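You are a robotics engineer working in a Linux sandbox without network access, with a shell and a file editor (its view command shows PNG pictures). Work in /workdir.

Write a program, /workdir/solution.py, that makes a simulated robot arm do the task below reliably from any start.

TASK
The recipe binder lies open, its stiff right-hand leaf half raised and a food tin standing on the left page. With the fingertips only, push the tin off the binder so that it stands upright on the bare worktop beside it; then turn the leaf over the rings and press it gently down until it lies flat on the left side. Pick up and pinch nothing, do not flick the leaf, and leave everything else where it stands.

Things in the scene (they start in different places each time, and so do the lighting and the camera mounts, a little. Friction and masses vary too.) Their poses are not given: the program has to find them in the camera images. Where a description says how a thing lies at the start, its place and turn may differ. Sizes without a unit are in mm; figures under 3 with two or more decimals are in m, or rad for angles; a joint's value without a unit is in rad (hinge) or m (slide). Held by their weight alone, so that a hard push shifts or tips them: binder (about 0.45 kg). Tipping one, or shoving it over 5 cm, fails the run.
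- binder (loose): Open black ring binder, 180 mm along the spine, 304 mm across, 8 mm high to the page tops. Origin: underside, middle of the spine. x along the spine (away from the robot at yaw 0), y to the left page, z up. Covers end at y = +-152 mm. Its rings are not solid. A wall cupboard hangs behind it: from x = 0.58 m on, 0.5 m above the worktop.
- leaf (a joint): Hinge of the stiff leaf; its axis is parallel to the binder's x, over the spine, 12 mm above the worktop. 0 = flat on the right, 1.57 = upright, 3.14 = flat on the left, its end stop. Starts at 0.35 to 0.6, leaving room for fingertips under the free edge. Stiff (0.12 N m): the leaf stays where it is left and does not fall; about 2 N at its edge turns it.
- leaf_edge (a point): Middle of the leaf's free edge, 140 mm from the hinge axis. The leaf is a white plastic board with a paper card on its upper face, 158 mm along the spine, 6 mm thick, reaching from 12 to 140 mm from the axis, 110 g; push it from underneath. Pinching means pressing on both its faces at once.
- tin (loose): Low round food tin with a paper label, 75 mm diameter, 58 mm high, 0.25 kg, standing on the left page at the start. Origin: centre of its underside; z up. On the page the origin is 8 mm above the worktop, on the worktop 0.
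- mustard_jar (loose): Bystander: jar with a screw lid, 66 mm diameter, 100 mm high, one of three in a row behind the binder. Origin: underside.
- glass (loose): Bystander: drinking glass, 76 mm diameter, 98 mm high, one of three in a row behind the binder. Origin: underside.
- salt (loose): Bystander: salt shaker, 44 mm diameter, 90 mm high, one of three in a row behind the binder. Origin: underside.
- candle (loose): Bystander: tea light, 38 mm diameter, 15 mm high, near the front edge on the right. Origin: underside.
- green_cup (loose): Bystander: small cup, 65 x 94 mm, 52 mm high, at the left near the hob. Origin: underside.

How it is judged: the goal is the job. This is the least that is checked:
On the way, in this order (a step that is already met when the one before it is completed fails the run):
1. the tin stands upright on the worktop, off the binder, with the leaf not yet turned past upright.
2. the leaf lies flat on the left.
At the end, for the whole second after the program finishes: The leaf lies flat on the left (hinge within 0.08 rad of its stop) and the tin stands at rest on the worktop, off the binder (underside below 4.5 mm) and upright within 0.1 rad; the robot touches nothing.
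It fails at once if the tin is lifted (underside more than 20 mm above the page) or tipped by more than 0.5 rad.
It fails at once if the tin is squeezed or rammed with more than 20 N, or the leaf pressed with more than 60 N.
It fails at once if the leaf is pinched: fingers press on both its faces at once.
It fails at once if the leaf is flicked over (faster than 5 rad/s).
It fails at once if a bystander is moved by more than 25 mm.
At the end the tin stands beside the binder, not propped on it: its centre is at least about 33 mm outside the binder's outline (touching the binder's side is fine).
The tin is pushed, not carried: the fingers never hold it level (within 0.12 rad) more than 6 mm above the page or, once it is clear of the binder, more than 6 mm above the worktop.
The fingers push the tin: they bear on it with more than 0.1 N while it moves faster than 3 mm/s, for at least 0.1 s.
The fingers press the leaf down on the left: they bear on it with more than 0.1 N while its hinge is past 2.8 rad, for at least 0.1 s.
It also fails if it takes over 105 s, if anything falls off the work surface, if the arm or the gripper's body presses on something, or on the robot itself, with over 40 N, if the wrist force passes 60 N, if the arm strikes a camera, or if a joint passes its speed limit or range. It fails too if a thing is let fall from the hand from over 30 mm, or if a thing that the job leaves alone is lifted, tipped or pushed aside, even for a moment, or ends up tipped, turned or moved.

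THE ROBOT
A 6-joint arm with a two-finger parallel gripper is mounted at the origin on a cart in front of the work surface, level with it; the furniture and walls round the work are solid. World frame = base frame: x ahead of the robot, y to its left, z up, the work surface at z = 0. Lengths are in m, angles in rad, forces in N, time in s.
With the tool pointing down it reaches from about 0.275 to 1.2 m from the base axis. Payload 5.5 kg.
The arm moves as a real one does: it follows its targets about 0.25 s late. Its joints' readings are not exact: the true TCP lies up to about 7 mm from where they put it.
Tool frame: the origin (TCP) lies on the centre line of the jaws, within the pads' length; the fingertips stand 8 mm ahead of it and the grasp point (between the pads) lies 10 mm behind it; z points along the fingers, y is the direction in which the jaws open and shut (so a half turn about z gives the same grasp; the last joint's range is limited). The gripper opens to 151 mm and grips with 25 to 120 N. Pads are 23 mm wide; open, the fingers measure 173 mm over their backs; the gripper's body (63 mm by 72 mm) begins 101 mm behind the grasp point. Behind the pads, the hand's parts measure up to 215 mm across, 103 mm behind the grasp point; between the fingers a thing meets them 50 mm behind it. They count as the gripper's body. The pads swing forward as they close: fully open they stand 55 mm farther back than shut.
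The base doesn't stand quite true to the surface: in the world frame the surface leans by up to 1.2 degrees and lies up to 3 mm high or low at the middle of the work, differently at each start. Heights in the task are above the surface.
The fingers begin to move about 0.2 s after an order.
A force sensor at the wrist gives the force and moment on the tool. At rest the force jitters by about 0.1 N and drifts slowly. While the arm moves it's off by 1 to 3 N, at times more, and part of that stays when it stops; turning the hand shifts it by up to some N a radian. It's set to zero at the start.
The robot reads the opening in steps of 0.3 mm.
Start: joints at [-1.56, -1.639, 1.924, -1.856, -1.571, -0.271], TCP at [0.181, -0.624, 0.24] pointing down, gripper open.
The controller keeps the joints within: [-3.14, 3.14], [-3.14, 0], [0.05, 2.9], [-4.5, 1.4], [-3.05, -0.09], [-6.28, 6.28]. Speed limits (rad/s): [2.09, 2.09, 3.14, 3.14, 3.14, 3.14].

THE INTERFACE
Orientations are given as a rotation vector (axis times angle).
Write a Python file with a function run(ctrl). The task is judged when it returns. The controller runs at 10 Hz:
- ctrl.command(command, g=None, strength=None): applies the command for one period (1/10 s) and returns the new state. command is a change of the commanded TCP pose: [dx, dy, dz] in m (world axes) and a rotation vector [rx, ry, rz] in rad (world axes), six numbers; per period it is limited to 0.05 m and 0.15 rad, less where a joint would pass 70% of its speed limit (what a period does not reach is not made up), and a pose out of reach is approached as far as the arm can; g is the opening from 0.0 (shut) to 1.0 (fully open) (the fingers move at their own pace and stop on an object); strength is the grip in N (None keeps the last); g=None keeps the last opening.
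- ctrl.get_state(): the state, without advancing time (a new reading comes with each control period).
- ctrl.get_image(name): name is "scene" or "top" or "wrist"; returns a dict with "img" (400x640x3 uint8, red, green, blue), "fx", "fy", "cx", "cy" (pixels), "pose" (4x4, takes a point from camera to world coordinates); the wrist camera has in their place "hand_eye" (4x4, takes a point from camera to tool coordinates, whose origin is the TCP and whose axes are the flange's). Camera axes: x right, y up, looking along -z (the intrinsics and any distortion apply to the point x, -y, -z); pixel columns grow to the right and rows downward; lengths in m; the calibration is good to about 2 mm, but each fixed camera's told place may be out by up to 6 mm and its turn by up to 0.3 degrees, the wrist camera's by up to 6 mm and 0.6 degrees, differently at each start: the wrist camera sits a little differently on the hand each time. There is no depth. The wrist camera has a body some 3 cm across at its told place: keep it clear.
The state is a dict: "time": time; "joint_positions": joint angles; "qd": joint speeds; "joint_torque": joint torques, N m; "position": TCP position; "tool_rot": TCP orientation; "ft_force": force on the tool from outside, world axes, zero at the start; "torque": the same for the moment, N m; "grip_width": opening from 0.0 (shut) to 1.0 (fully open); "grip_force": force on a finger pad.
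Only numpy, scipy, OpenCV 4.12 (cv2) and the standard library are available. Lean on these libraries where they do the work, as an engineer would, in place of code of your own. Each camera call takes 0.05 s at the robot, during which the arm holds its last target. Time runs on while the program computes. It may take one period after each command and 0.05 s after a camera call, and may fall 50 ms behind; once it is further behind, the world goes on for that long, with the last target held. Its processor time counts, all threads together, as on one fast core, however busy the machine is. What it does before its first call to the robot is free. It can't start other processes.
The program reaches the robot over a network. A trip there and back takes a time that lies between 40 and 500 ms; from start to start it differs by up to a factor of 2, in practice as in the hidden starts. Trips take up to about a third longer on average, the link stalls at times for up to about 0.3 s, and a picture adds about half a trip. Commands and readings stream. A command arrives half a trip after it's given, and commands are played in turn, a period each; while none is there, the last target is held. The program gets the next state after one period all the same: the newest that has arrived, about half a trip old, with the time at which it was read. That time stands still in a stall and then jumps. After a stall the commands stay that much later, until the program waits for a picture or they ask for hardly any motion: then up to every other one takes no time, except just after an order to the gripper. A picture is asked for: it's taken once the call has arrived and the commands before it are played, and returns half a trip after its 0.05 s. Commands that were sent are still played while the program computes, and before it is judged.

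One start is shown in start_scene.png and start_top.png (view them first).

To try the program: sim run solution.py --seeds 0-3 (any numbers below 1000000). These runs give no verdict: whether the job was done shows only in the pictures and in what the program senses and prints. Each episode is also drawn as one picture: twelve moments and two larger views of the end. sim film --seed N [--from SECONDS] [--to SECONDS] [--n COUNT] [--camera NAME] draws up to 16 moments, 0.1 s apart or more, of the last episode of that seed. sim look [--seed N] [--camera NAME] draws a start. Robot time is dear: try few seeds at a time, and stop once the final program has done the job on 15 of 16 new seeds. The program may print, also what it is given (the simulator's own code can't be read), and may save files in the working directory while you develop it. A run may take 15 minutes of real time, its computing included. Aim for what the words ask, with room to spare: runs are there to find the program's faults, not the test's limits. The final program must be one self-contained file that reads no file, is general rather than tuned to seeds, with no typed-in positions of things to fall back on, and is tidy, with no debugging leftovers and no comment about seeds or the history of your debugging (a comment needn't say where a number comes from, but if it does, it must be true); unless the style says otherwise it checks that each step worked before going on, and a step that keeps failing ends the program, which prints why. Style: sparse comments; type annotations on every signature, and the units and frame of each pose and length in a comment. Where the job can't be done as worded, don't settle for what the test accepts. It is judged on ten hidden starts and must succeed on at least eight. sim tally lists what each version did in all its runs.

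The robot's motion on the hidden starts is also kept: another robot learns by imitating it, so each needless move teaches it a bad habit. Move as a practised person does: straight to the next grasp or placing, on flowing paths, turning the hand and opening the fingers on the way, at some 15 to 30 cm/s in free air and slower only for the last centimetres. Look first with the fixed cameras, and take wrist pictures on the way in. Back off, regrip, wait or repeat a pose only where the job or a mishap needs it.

View /workdir/start_scene.png

View /workdir/start_top.png

```bash
cd /workdir; ls -la; sim --help; sim run --help; sim look --help; sim film --help; nproc; python3 -V; pip list 2>/dev/null
```

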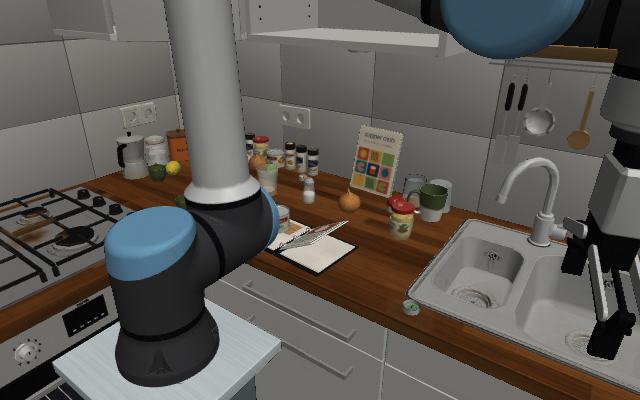

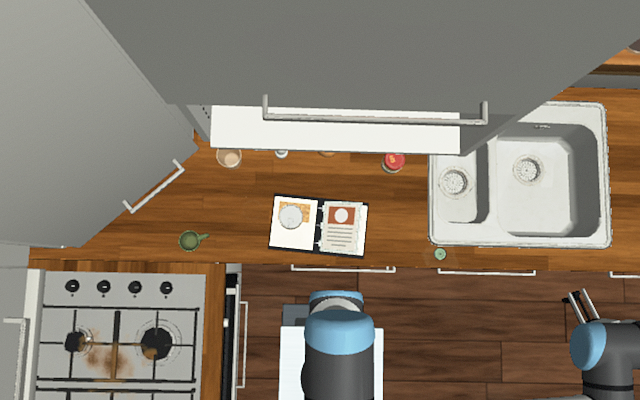

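```text
total 716
drwxr-xr-x  3 agent agent   4096 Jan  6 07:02 .
drwxr-xr-x 23 root  root    4096 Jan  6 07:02 ..
drwxr-xr-x  2 agent agent   4096 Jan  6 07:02 pics
-rw-r--r--  1 agent agent 340350 Jan  1  1970 start_scene.png
-rw-r--r--  1 agent agent 375333 Jan  1  1970 start_top.png
usage: sim [-h] {run,look,film,tally} ...

positional arguments:
  {run,look,film,tally}

options:
  -h, --help            show this help message and exit
usage: sim run [-h] [--seeds SEEDS] [--film] program

positional arguments:
  program

options:
  -h, --help     show this help message and exit
  --seeds SEEDS
  --film
usage: sim look [-h] [--seed SEED] [--camera CAMERA]

options:
  -h, --help       show this help message and exit
  --seed SEED
  --camera CAMERA
usage: sim film [-h] [--seed SEED] [--from START] [--to STOP] [--n N]
                [--camera CAMERA]

options:
  -h, --help       show this help message and exit
  --seed SEED
  --from START
  --to STOP
  --n N
  --camera CAMERA
4
Python 3.13.15
```

```bash
cd /workdir; mkdir -p d; cat > probe.py <<'E'
import numpy as np, pickle, time, os
def run(ctrl):
    s=ctrl.get_state(); print(s)
    out={'s':s}
    for n in ('scene','top','wrist'):
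        out[n]=ctrl.get_image(n)
        print(n,{k:v for k,v in out[n].items() if k!='img'})
    pickle.dump(out,open('/workdir/d/p_%d.pkl'%len(os.listdir('/workdir/d')),'wb'))
E
sim run probe.py --seeds 0-1; ls d pics; for s in 2 3 4 5; do sim look --seed $s --camera top; done; ls pics
```

```text
seed 0: ran (3.07 s)
  peaks (forces smoothed over 0.04 s; joint_speed as a share of its limit): {'wrist_N': 0.04, 'joint_speed': 0.0}
  printed:
    {'time': 0.0, 'joint_positions': array([-1.56001346, -1.63870736,  1.92422591, -1.85629483, -1.57079995,
           -0.27103538]), 'qd': array([-2.49687608e-05, -2.52369246e-04, -1.52335858e-03, -4.43731038e-04,
           -1.26955551e-03,  2.25163905e-04]), 'joint_torque': array([-3.33150773e-01, -3.97372162e+01, -4.72349070e+01, -4.56661026e+00,
           -3.71196902e-03,  9.87179600e-03]), 'position': array([ 0.18074141, -0.62436558,  0.23999755]), 'tool_rot': array([-2.51139974e+00,  1.88742940e+00,  2.37046262e-05]), 'ft_force': array([0., 0., 0.]), 'torque': array([-3.72108151e-05, -5.23568056e-04,  3.16711762e-04]), 'grip_force': 0.0, 'grip_width': 0.9990716180371354}
    scene {'fx': 422.8947986387246, 'fy': 422.8947986387246, 'cx': 318.43873375128743, 'cy': 197.49553717855866, 'pose': array([[ 0.57682368,  0.38855926, -0.71853751, -0.3218859 ],
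           [-0.81594106,  0.23215764, -0.52947428, -0.59495017],
           [-0.03891816,  0.89169756,  0.45095548,  0.61850389],
           [ 0.        ,  0.        ,  0.        ,  1.        ]])}
    top {'fx': 548.9107250112609, 'fy': 548.9107250112609, 'cx': 315.06276823409013, 'cy': 197.0369239822736, 'pose': array([[ 0.00268348,  0.99004058, -0.14075667,  0.32002891],
           [-0.99977233,  0.00563571,  0.02057957,  0.09974527],
           [ 0.02116787,  0.1406694 ,  0.98983031,  1.74574454],
           [ 0.        ,  0.        ,  0.        ,  1.        ]])}
    wrist {'fx': 277.5559157077267, 'fy': 277.5559157077267, 'cx': 320.21468068313203, 'cy': 200.07147289575704, 'hand_eye': array([[ 9.51508099e-05,  9.46726233e-01,  3.22039487e-01,
             8.71165081e-02],
           [ 9.99999850e-01, -2.64023479e-04,  4.80708623e-04,
            -1.89139898e-02],
           [ 5.40125449e-04,  3.22039393e-01, -9.46726116e-01,
            -2.14938842e-01],
           [ 0.00000000e+00,  0.00000000e+00,  0.00000000e+00,
             1.00000000e+00]])}
seed 1: ran (2.96 s)
  peaks (forces smoothed over 0.04 s; joint_speed as a share of its limit): {'wrist_N': 0.05, 'joint_speed': 0.0}
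  printed:
    {'time': 0.0, 'joint_positions': array([-1.55999717, -1.63869226,  1.92420293, -1.85631121, -1.5707953 ,
           -0.27099185]), 'qd': array([-4.25636514e-05,  3.21082834e-04, -7.08396554e-04, -2.02611518e-04,
            1.35508407e-03,  8.05805483e-04]), 'joint_torque': array([ 7.50537213e-01, -4.07634914e+01, -4.70241886e+01, -4.52412612e+00,
            7.48347828e-02,  2.28606602e-02]), 'position': array([ 0.18075362, -0.62438262,  0.24000541]), 'tool_rot': array([ 2.51138281e+00, -1.88747019e+00,  5.30817794e-06]), 'ft_force': array([0., 0., 0.]), 'torque': array([0.00606845, 0.0040454 , 0.00228666]), 'grip_force': 0.0, 'grip_width': 0.9990716180371354}
    scene {'fx': 422.8947986387246, 'fy': 422.8947986387246, 'cx': 318.43873375128743, 'cy': 197.49553717855866, 'pose': array([[ 0.58489638,  0.38496464, -0.71393168, -0.29545166],
           [-0.8110065 ,  0.26364042, -0.5222664 , -0.56895068],
           [-0.01283285,  0.88447496,  0.46641115,  0.63991054],
           [ 0.        ,  0.        ,  0.        ,  1.        ]])}
    top {'fx': 548.9107250112609, 'fy': 548.9107250112609, 'cx': 315.06276823409013, 'cy': 197.0369239822736, 'pose': array([[-0.01857771,  0.99423847, -0.10556866,  0.34800875],
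           [-0.99924975, -0.01487446,  0.03575883,  0.11038945],
           [ 0.03398253,  0.10615377,  0.99376887,  1.74117624],
           [ 0.        ,  0.        ,  0.        ,  1.        ]])}
    wrist {'fx': 277.5559157077267, 'fy': 277.5559157077267, 'cx': 320.21468068313203, 'cy': 200.07147289575704, 'hand_eye': array([[ 9.51508099e-05,  9.46726233e-01,  3.22039487e-01,
             8.71168256e-02],
           [ 9.99999850e-01, -2.64023479e-04,  4.80708623e-04,
            -1.89155485e-02],
           [ 5.40125449e-04,  3.22039393e-01, -9.46726116e-01,
            -2.14940860e-01],
           [ 0.00000000e+00,  0.00000000e+00,  0.00000000e+00,
             1.00000000e+00]])}
2 run
d:
p_0.pkl
p_1.pkl

pics:
picture: /workdir/pics/look_1.png
picture: /workdir/pics/look_2.png
picture: /workdir/pics/look_3.png
picture: /workdir/pics/look_4.png
look_1.png
look_2.png
look_3.png
look_4.png
```

```bash
cd /workdir; cat > v.py <<'E'
import cv2,pickle,numpy as np
ims=[cv2.imread(f'pics/look_{i}.png') for i in range(1,5)]
print(ims[0].shape)
for i in range(2): ims.append(pickle.load(open(f'd/p_{i}.pkl','rb'))['top']['img'][:,:,::-1])
c=[cv2.resize(m[120:300,160:480],None,fx=2.5,fy=2.5,interpolation=cv2.INTER_CUBIC) for m in ims]
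cv2.imwrite('a.png',np.vstack([np.hstack(c[i:i+2]) for i in (0,2,4)]))
p=[pickle.load(open(f'd/p_{i}.pkl','rb')) for i in range(2)]
cv2.imwrite('b.png',np.vstack([np.hstack([q['scene']['img'],q['wrist']['img']])[:,:,::-1] for q in p]))
E
python3 v.py
```

View /workdir/a.png

View /workdir/b.png

```text
(400, 640, 3)
```

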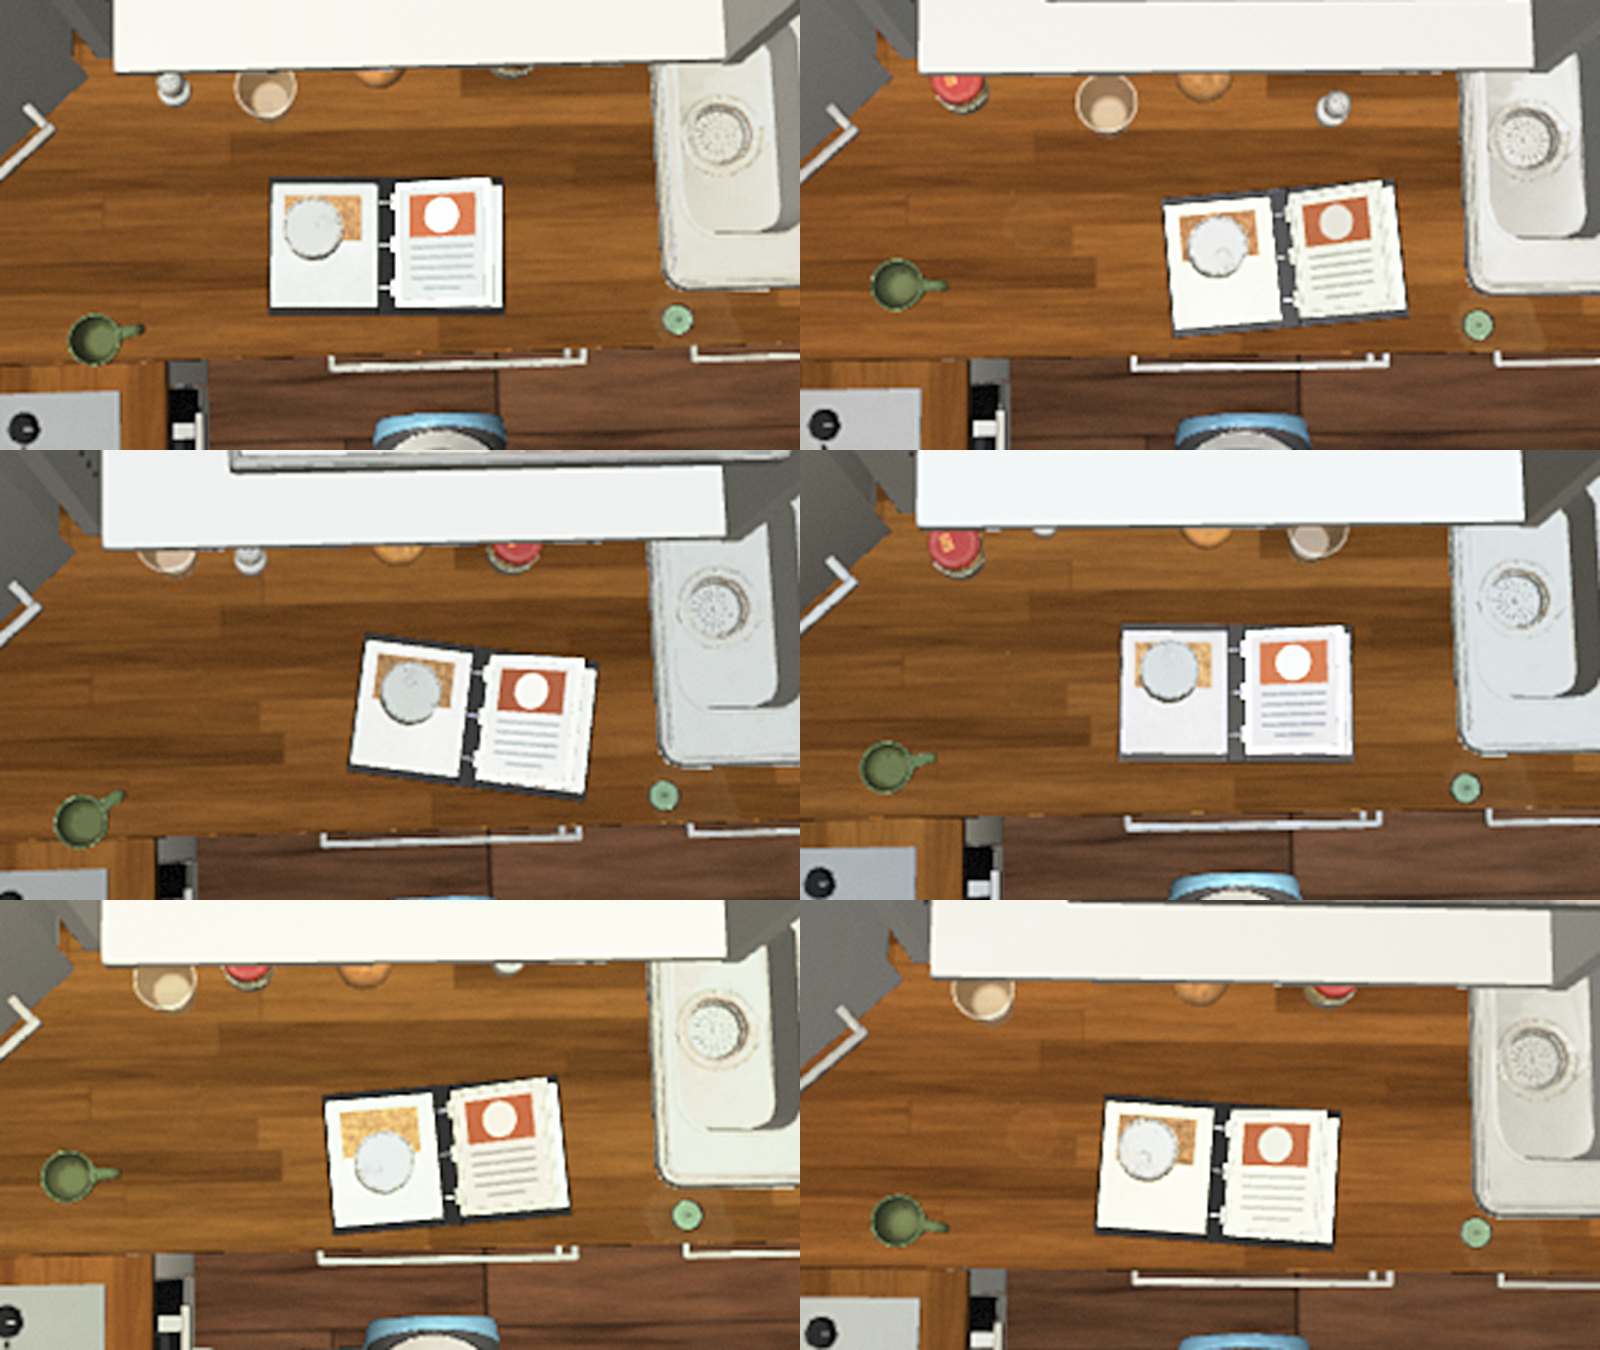

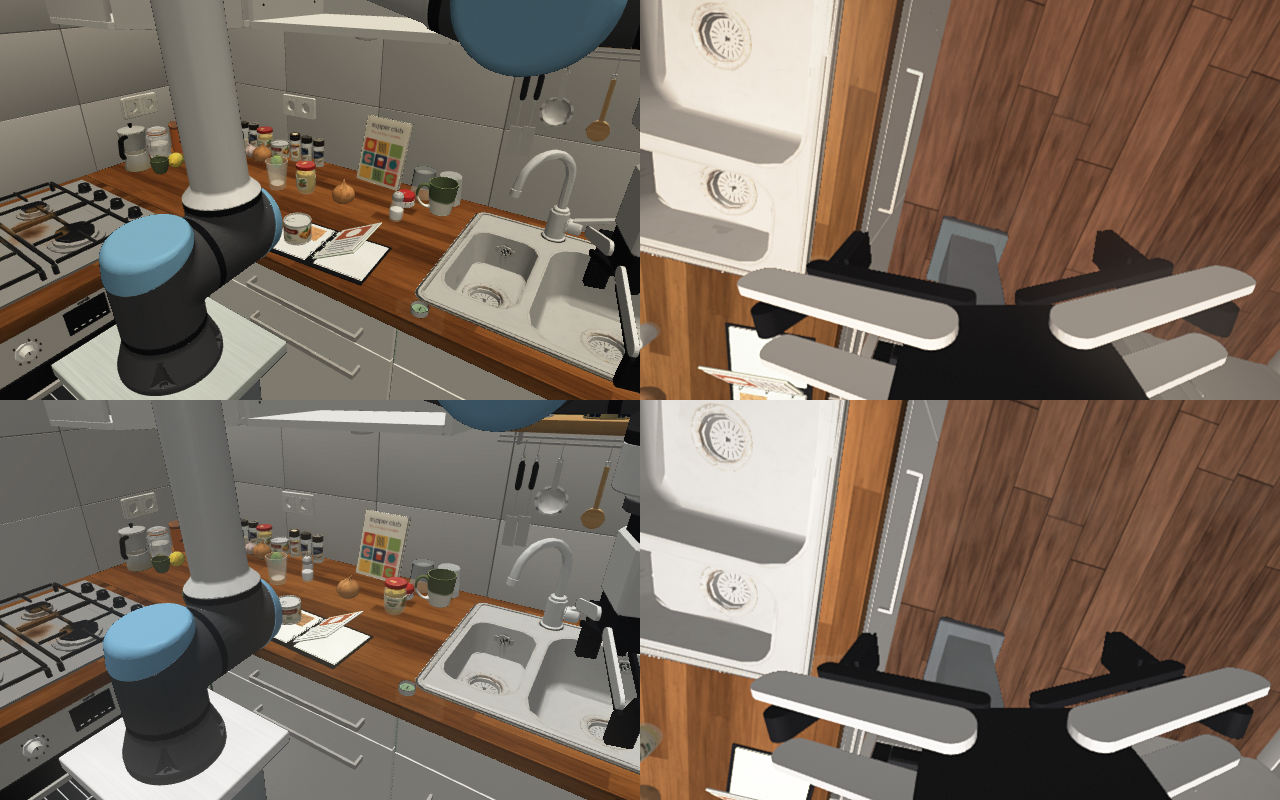

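```bash
cd /workdir; cat > g.py <<'E'
import cv2,pickle,numpy as np
from scipy.spatial.transform import Rotation as R
def proj(c,P,T=None):
    T=c['pose'] if T is None else T
    q=(np.atleast_2d(P)-T[:3,3])@T[:3,:3]
    return np.c_[c['cx']+c['fx']*q[:,0]/-q[:,2],c['cy']+c['fy']*q[:,1]/q[:,2]]
def rect(c,z,T=None,x=(0.15,0.8),y=(-0.5,0.6),s=0.001):
    X,Y=np.meshgrid(np.arange(x[1],x[0],-s),np.arange(y[1],y[0],-s),indexing='ij')
    uv=proj(c,np.c_[X.ravel(),Y.ravel(),np.full(X.size,z)],T).astype('f4').reshape(*X.shape,2)
    return cv2.remap(c['img'],uv,None,cv2.INTER_CUBIC)
def fk(q,all=False):
    d=[0.1625,0,0,0.1333,0.0997,0.0996];a=[0,-0.425,-0.3922,0,0,0];al=[np.pi/2,0,0,np.pi/2,-np.pi/2,0]
    T=np.diag([-1.,-1,1,1]);o=[]
    for i in range(6):
        c,s=np.cos(q[i]),np.sin(q[i]);ca,sa=np.cos(al[i]),np.sin(al[i])
        T=T@np.array([[c,-s*ca,s*sa,a[i]*c],[s,c*ca,-c*sa,a[i]*s],[0,sa,ca,d[i]],[0,0,0,1]]);o.append(T)
    return o if all else T
if __name__=='__main__':
    o=[]
    for i in range(2):
        p=pickle.load(open(f'd/p_{i}.pkl','rb'))
        m=rect(p['top'],0.0).copy()
        for x in np.arange(.2,.8,.1): cv2.putText(m,'%.1f'%x,(0,int((.8-x)*1000)),0,.5,(0,255,0)); cv2.line(m,(0,int((.8-x)*1000)),(1100,int((.8-x)*1000)),(0,255,0))
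        for y in np.arange(-.4,.6,.1): cv2.putText(m,'%.1f'%y,(int((.6-y)*1000),20),0,.5,(0,255,0)); cv2.line(m,(int((.6-y)*1000),0),(int((.6-y)*1000),650),(0,255,0))
        o.append(m)
    cv2.imwrite('a.png',np.vstack(o)[:,:,::-1])
    print(fk(p['s']['joint_positions']).round(4),R.from_rotvec(p['s']['tool_rot']).as_matrix().round(4),p['s']['position'])
E
python3 g.py
```

View /workdir/a.png

```text
[[-0.9606 -0.2781 -0.      0.1381]
 [-0.2781  0.9606  0.     -0.4457]
 [-0.      0.     -1.      0.3765]
 [ 0.      0.      0.      1.    ]] [[ 0.2781 -0.9606 -0.    ]
 [-0.9606 -0.2781  0.    ]
 [-0.     -0.     -1.    ]] [ 0.18074141 -0.62436558  0.23999755]
```

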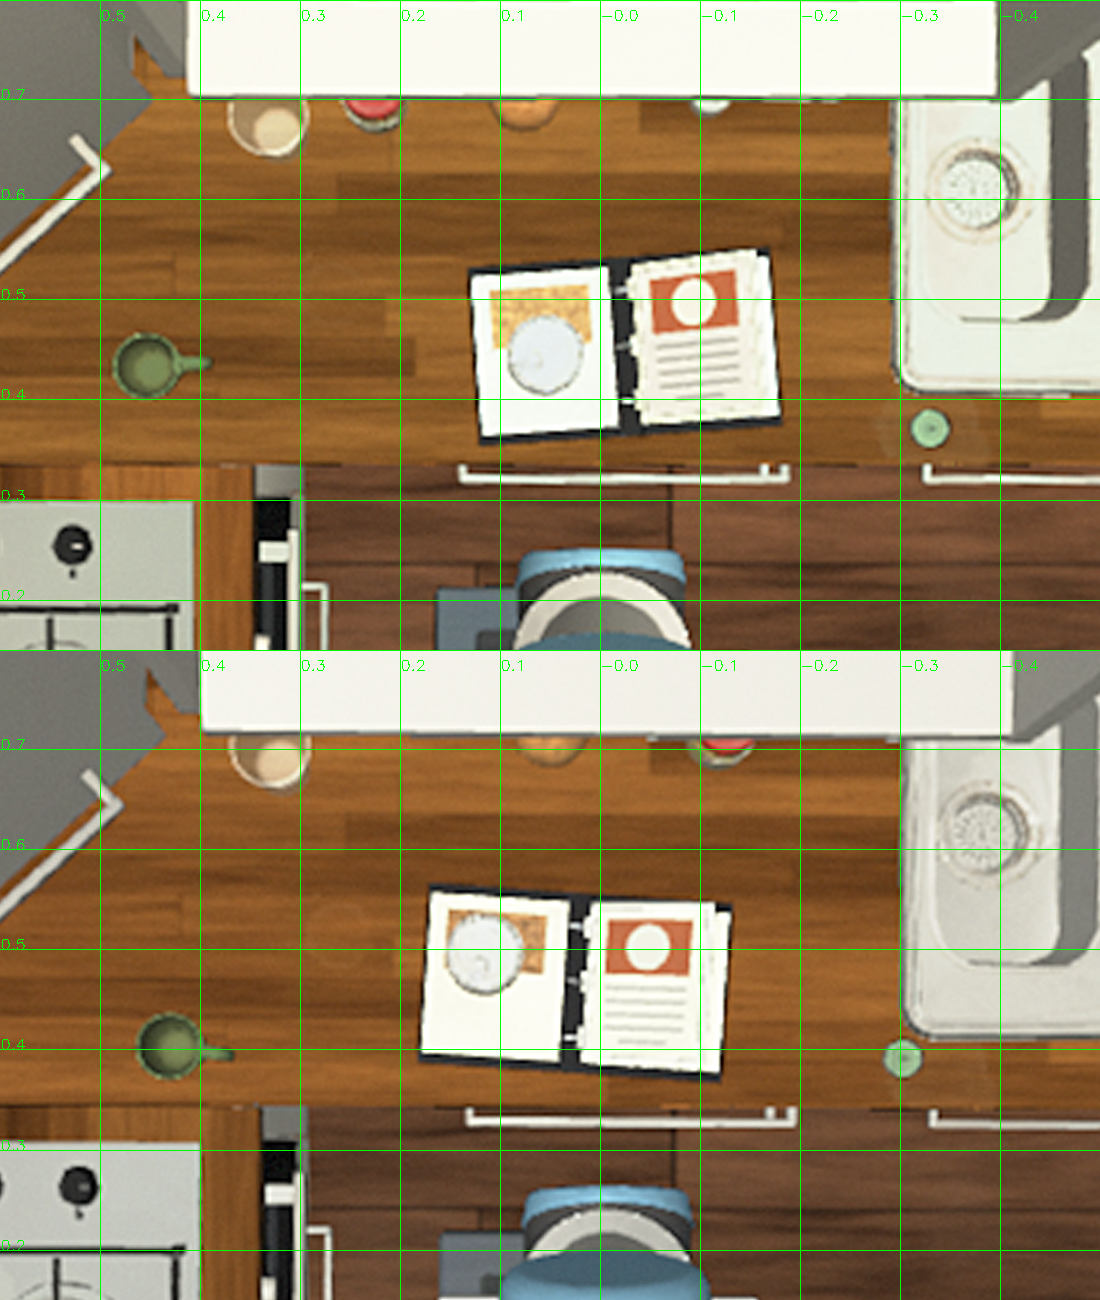

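```bash
cd /workdir; sed -i 's/d=\[0.1625.*al=/d=[0.1807,0,0,0.17415,0.11985,0.11655];a=[0,-0.6127,-0.57155,0,0,0];al=/' g.py; cat > k.py <<'E'
from g import *
from scipy.optimize import least_squares
np.set_printoptions(precision=3,suppress=True,linewidth=150)
p=pickle.load(open('d/p_0.pkl','rb'));s=p['s'];q0=s['joint_positions']
T=fk(q0);print(T,s['position'])
Tt=np.eye(4);Tt[:3,:3]=R.from_rotvec(s['tool_rot']).as_matrix();Tt[:3,3]=s['position']
X=np.linalg.inv(T)@Tt;print(X)
def ik(P,Rm,q):
    def f(q):
        T=fk(q)@X;return np.r_[T[:3,3]-P,R.from_matrix(T[:3,:3]@Rm.T).as_rotvec()]
    return least_squares(f,q).x
def rot(t):
    z=np.array([0,np.sin(t),-np.cos(t)]);x=np.array([0,np.cos(t),np.sin(t)]);return np.c_[x,np.cross(z,x),z]
q=q0+[1.3,0,0,0,0,-1.5]
for P,t in [((.46,-.05,.15),20),((.52,0,.1),20),((.52,0,.03),20),((.52,.18,.03),20),((.52,.15,.12),20),((.42,.18,.03),20),((.46,-.17,.03),50),((.46,0,.14),50),((.46,.12,.02),50)]:
    q=ik(np.array(P),rot(np.radians(t)),q);o=fk(q,True)
    print(P,t,q,'elbow',o[1][:3,3],'w1',o[2][:3,3],'w2',o[3][:3,3],'w3',o[4][:3,3])
E
python3 k.py
```

```text
[[-0.961 -0.278  0.     0.181]
 [-0.278  0.961 -0.    -0.625]
 [ 0.    -0.    -1.     0.514]
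 [ 0.     0.     0.     1.   ]] [ 0.181 -0.624  0.24 ]
[[ 0.     1.     0.     0.   ]
 [-1.     0.    -0.     0.   ]
 [-0.    -0.     1.     0.274]
 [ 0.     0.     0.     1.   ]]
(0.46, -0.05, 0.15) 20 [-0.739 -1.87   2.265 -1.726 -1.315 -2.341] elbow [-0.133  0.121  0.766] w1 [ 0.257 -0.234  0.546] w2 [ 0.374 -0.105  0.546] w3 [ 0.46  -0.183  0.518]
(0.52, 0, 0.1) 20 [-0.581 -1.734  2.275 -1.914 -1.281 -2.181] elbow [-0.083  0.055  0.785] w1 [ 0.326 -0.214  0.491] w2 [ 0.422 -0.069  0.491] w3 [ 0.52  -0.133  0.468]
(0.52, 0, 0.03) 20 [-0.581 -1.644  2.35  -2.079 -1.281 -2.181] elbow [-0.037  0.025  0.792] w1 [ 0.326 -0.214  0.421] w2 [ 0.422 -0.069  0.421] w3 [ 0.52  -0.133  0.398]
(0.52, 0.18, 0.03) 20 [-0.251 -1.655  2.389 -2.215 -1.233 -1.837] elbow [-0.05   0.013  0.791] w1 [ 0.361 -0.092  0.408] w2 [0.404 0.076 0.408] w3 [0.52  0.047 0.398]
(0.52, 0.15, 0.12) 20 [-0.309 -1.781  2.291 -1.971 -1.239 -1.899] elbow [-0.122  0.039  0.78 ] w1 [ 0.353 -0.113  0.501] w2 [0.406 0.053 0.501] w3 [0.52  0.017 0.488]
(0.42, 0.18, 0.03) 20 [-0.314 -1.873  2.542 -2.128 -1.239 -1.904] elbow [-0.173  0.056  0.766] w1 [ 0.253 -0.082  0.411] w2 [0.307 0.083 0.411] w3 [0.42  0.047 0.398]
(0.46, -0.17, 0.03) 50 [-1.064 -1.325  2.117 -1.557 -1.19  -2.799] elbow [ 0.072 -0.13   0.775] w1 [ 0.267 -0.481  0.368] w2 [ 0.42  -0.397  0.368] w3 [ 0.46  -0.469  0.282]
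(0.46, 0, 0.14) 50 [-0.9   -1.639  2.23  -1.411 -1.074 -2.67 ] elbow [-0.026  0.033  0.792] w1 [ 0.269 -0.339  0.473] w2 [ 0.405 -0.231  0.473] w3 [ 0.46  -0.299  0.392]
(0.46, 0.12, 0.02) 50 [-0.732 -1.551  2.449 -1.796 -0.965 -2.521] elbow [ 0.009 -0.008  0.793] w1 [ 0.274 -0.246  0.346] w2 [ 0.39  -0.117  0.346] w3 [ 0.46  -0.179  0.272]
```

```bash
cd /workdir; cat > probe.py <<'E'
import numpy as np, pickle, time, os
from scipy.spatial.transform import Rotation as R
def rot(t):
    z=np.array([0,np.sin(t),-np.cos(t)]);x=np.array([0,np.cos(t),np.sin(t)]);return R.from_matrix(np.c_[x,np.cross(z,x),z])
def run(ctrl):
    s=ctrl.get_state(); out=[]
    def snap(ns):
        o={n:ctrl.get_image(n) for n in ns}; o['s']=ctrl.get_state(); out.append(o)
    snap(['top','scene'])
    P=s['position'].copy();Q=R.from_rotvec(s['tool_rot'])
    def go(p,q,n,g=None,pr=False):
        nonlocal P,Q
        d=(q*Q.inv()).as_rotvec();u=np.linspace(0,1,n+1);u=np.diff(u*u*(3-2*u))
        for k in list(u)+[0]*8:
            s=ctrl.command(np.r_[(p-P)*k,d*k],g)
            if pr: print(round(s['time'],3),s['position'].round(4),s['ft_force'].round(2),round(s['grip_width'],3))
        P,Q=np.array(p),q
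        print(p,s['position'],(R.from_rotvec(s['tool_rot'])*q.inv()).as_rotvec(),s['ft_force'])
    go(np.array([.46,-.10,.17]),rot(np.radians(30)),32,.24,True); snap(['wrist','scene','top'])
    go(np.array([.46,-.17,.13]),rot(np.radians(50)),12); snap(['wrist','scene'])
    go(np.array([.46,.02,.16]),rot(np.radians(50)),12); snap(['wrist','scene'])
    pickle.dump(out,open('/workdir/d/q_%d.pkl'%len(os.listdir('/workdir/d')),'wb'))
E
sim run probe.py --seeds 2-3; ls d pics
cat > v.py <<'E'
import cv2,pickle,numpy as np
p=[pickle.load(open(f'd/q_{i}.pkl','rb')) for i in (2,3)]
cv2.imwrite('b.png',np.vstack([np.hstack([p[0][k]['wrist']['img'],p[1][k]['wrist']['img'],p[0][k]['scene']['img']])[:,:,::-1] for k in (1,2,3)]))
E
python3 v.py
```

View /workdir/b.png

```text
seed 2: ran (13.66 s)
  peaks (forces smoothed over 0.04 s; joint_speed as a share of its limit): {'wrist_N': 0.94, 'joint_speed': 0.36}
  printed:
    0.867 [ 0.1808 -0.6244  0.24  ] [ 0.01 -0.1   0.  ] 0.999
    0.975 [ 0.1808 -0.6244  0.24  ] [0.   0.06 0.01] 0.999
    1.067 [ 0.1807 -0.6244  0.24  ] [ 0.04 -0.05  0.03] 0.999
    1.125 [ 0.1808 -0.6244  0.24  ] [-0.08 -0.14  0.02] 0.999
    1.275 [ 0.1812 -0.6235  0.2399] [-0.22 -0.58  0.54] 0.981
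    1.375 [ 0.1823 -0.6215  0.2396] [ 0.16 -0.99 -0.53] 0.907
    1.483 [ 0.1844 -0.6175  0.2391] [ 0.55 -1.02 -1.25] 0.797
    1.542 [ 0.1861 -0.6142  0.2387] [-0.12 -0.1  -1.06] 0.727
    1.658 [ 0.191  -0.6052  0.2374] [-0.81 -1.2  -0.79] 0.572
    1.767 [ 0.197  -0.594   0.2359] [ 0.56 -1.69 -1.09] 0.455
    1.833 [ 0.2013 -0.5858  0.2349] [ 1.   -0.66 -0.96] 0.383
    1.975 [ 0.2122 -0.5654  0.2322] [-1.27  0.58 -1.39] 0.244
    2.058 [ 0.2195 -0.5517  0.2303] [ 0.45 -1.82 -1.23] 0.241
    2.175 [ 0.2309 -0.5306  0.2275] [ 0.02  1.13 -0.18] 0.241
    2.275 [ 0.2414 -0.5109  0.2248] [ 1.11 -0.72  0.05] 0.241
    2.375 [ 0.2526 -0.49    0.222 ] [-1.54 -0.08  0.07] 0.241
    2.475 [ 0.2644 -0.4681  0.219 ] [-1.53 -0.73 -0.42] 0.241
    2.575 [ 0.2768 -0.4453  0.2158] [-0.48  0.13  1.96] 0.241
    2.683 [ 0.2905 -0.42    0.2124] [-1.73 -0.45 -0.5 ] 0.241
    2.75 [ 0.2991 -0.4041  0.2103] [-0.53  1.41 -1.9 ] 0.241
    2.883 [ 0.3166 -0.3718  0.2059] [-2.2   0.97 -0.64] 0.241
    2.942 [ 0.3243 -0.3577  0.204 ] [-0.44  0.53 -0.12] 0.241
    3.058 [ 0.3395 -0.3294  0.2002] [-1.23 -1.01  0.46] 0.241
    3.175 [ 0.3545 -0.3015  0.1965] [ 0.27 -1.25  0.23] 0.241
    3.275 [ 0.367  -0.2781  0.1934] [-0.05  0.04 -1.76] 0.241
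    3.358 [ 0.3772 -0.2591  0.1909] [-0.44 -0.75  0.8 ] 0.241
    3.475 [ 0.3908 -0.2335  0.1876] [-1.58  0.16 -0.49] 0.241
    3.575 [ 0.4018 -0.2126  0.1848] [1.03 0.56 0.85] 0.241
    3.675 [ 0.4121 -0.193   0.1823] [-0.86 -2.25  0.95] 0.241
    3.767 [ 0.4208 -0.1762  0.1801] [-1.28  1.49 -0.14] 0.241
    3.883 [ 0.4309 -0.1569  0.1776] [-0.57  1.33  1.06] 0.241
    3.958 [ 0.4366 -0.1458  0.1761] [0.77 0.54 0.06] 0.241
    4.017 [ 0.4407 -0.1379  0.1751] [ 0.73  0.59 -1.09] 0.241
    4.167 [ 0.4494 -0.121   0.1728] [-2.33  0.99  0.34] 0.241
    4.267 [ 0.4536 -0.1126  0.1717] [ 1.31  0.52 -0.3 ] 0.241
    4.375 [ 0.4567 -0.1065  0.1709] [-0.45  0.14  0.13] 0.241
    4.483 [ 0.4585 -0.1031  0.1704] [-0.26  0.68  0.51] 0.241
    4.567 [ 0.4592 -0.1017  0.1702] [0.36 0.47 0.3 ] 0.241
    4.658 [ 0.4596 -0.1008  0.1701] [-0.03  0.03  0.54] 0.241
    4.742 [ 0.4598 -0.1005  0.1701] [ 0.17 -0.17  0.32] 0.241
    [ 0.46 -0.1   0.17] [ 0.45977267 -0.10047626  0.17008445] [-0.00010191  0.00064165 -0.00233573] [ 0.16897213 -0.16827991  0.31999145]
    [ 0.46 -0.17  0.13] [ 0.45997952 -0.16980887  0.13011607] [-1.01037714e-03  6.36709557e-05 -1.52583702e-05] [-0.27088426  0.06590291  0.12982076]
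    [0.46 0.02 0.16] [0.46001552 0.01903728 0.15989102] [-2.98171783e-05 -1.67876619e-05  8.76797631e-05] [-0.27613272 -0.26955037  0.34887202]
seed 3: ran (13.08 s)
  peaks (forces smoothed over 0.04 s; joint_speed as a share of its limit): {'wrist_N': 0.9, 'joint_speed': 0.36}
  printed:
    0.792 [ 0.1808 -0.6244  0.24  ] [-0.14  0.03  0.03] 0.999
    0.9 [ 0.1808 -0.6244  0.24  ] [-0.02  0.08  0.06] 0.999
    1.008 [ 0.1808 -0.6244  0.24  ] [ 0.02 -0.03 -0.12] 0.999
    1.1 [ 0.181 -0.624  0.24 ] [ 0.03 -0.22 -0.15] 0.999
    1.2 [ 0.1818 -0.6225  0.2398] [-0.39 -0.78 -0.63] 0.953
    1.308 [ 0.1838 -0.6187  0.2392] [ 0.22 -0.59 -0.24] 0.858
    1.4 [ 0.1866 -0.6134  0.2385] [ 0.13 -1.05 -0.41] 0.759
    1.483 [ 0.1901 -0.6068  0.2377] [ 0.47 -0.9  -1.28] 0.651
    1.6 [ 0.1964 -0.595   0.2361] [-0.92 -1.6   1.34] 0.507
    1.7 [ 0.2031 -0.5825  0.2345] [ 0.4  -0.42  1.2 ] 0.401
    1.792 [ 0.2101 -0.5694  0.2327] [ 0.81 -1.43 -0.09] 0.303
    1.9 [ 0.2188 -0.553   0.2305] [ 0.1  -1.04 -2.24] 0.241
    1.975 [ 0.225  -0.5414  0.2289] [ 0.25 -1.53  0.17] 0.241
    2.067 [ 0.2331 -0.5264  0.2269] [-2.04 -0.89  0.57] 0.241
    2.183 [ 0.2448 -0.5046  0.224 ] [-0.63 -0.46 -1.12] 0.241
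    2.308 [ 0.2587 -0.4787  0.2204] [ 1.4  -0.71 -0.79] 0.241
    2.392 [ 0.2687 -0.4603  0.2179] [-2.38 -0.42  2.52] 0.241
    2.5 [ 0.2821 -0.4355  0.2145] [-0.79 -1.66 -0.51] 0.241
    2.583 [ 0.2927 -0.416   0.2119] [ 0.4  -0.92 -2.35] 0.241
    2.683 [ 0.3057 -0.392   0.2086] [ 0.28 -0.21 -2.16] 0.241
    2.808 [ 0.3221 -0.3617  0.2045] [-0.18 -0.37 -0.82] 0.241
    2.9 [ 0.3341 -0.3395  0.2015] [-1.94 -0.07 -2.57] 0.241
    2.992 [ 0.346  -0.3174  0.1986] [-0.99 -0.45 -0.98] 0.241
    3.092 [ 0.3587 -0.2936  0.1955] [-4.18 -1.13 -1.24] 0.241
    3.2 [ 0.3721 -0.2685  0.1922] [-0.78 -0.94 -0.76] 0.241
    3.3 [ 0.3841 -0.2461  0.1892] [ 0.44 -0.8  -0.78] 0.241
    3.408 [ 0.3964 -0.2229  0.1862] [-0.61 -0.07 -0.45] 0.241
    3.508 [ 0.407  -0.2026  0.1835] [-0.88  0.41  0.92] 0.241
    3.6 [ 0.4161 -0.1852  0.1813] [-1.01 -0.06  0.3 ] 0.241
    3.683 [ 0.4238 -0.1705  0.1793] [0.43 0.18 0.35] 0.241
    3.792 [ 0.4328 -0.1531  0.177 ] [ 0.63  1.25 -0.47] 0.241
    3.892 [ 0.4401 -0.139   0.1752] [-0.2   0.25 -0.6 ] 0.241
    3.983 [ 0.4459 -0.1279  0.1737] [ 0.5  -1.11  0.16] 0.241
    4.05 [ 0.4494 -0.121   0.1728] [-0.25 -0.62  0.1 ] 0.241
    4.183 [ 0.4547 -0.1104  0.1714] [ 0.96  0.4  -1.58] 0.241
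    4.3 [ 0.4575 -0.1049  0.1707] [ 0.38 -0.13 -0.25] 0.241
    4.4 [ 0.4588 -0.1024  0.1703] [-0.3  -0.5  -0.16] 0.241
    4.458 [ 0.4592 -0.1015  0.1702] [-0.82 -0.35 -0.02] 0.241
    4.592 [ 0.4597 -0.1006  0.1701] [-0.35 -0.54  0.01] 0.241
    4.692 [ 0.4598 -0.1003  0.17  ] [-0.47 -0.25 -0.15] 0.241
    [ 0.46 -0.1   0.17] [ 0.45984926 -0.10027449  0.17004714] [-6.78360403e-05  3.67824184e-04 -1.43353719e-03] [-0.47361752 -0.25302626 -0.15131667]
    [ 0.46 -0.17  0.13] [ 0.45997667 -0.16978454  0.13010515] [-1.04391621e-03  7.04057321e-05 -3.16353561e-05] [-0.17171132 -0.26504815 -0.39361488]
    [0.46 0.02 0.16] [0.45999013 0.01947708 0.15992043] [-1.28245684e-05 -2.05116467e-06  2.23306542e-05] [-0.34527697 -0.28557712 -0.78820489]
seed 2 drawn, picture: /workdir/pics/film_4_2.png
seed 3 drawn, picture: /workdir/pics/film_4_3.png
2 run
d:
p_0.pkl
p_1.pkl
q_2.pkl
q_3.pkl

pics:
film_4_2.png
film_4_3.png
look_1.png
look_2.png
look_3.png
look_4.png
```

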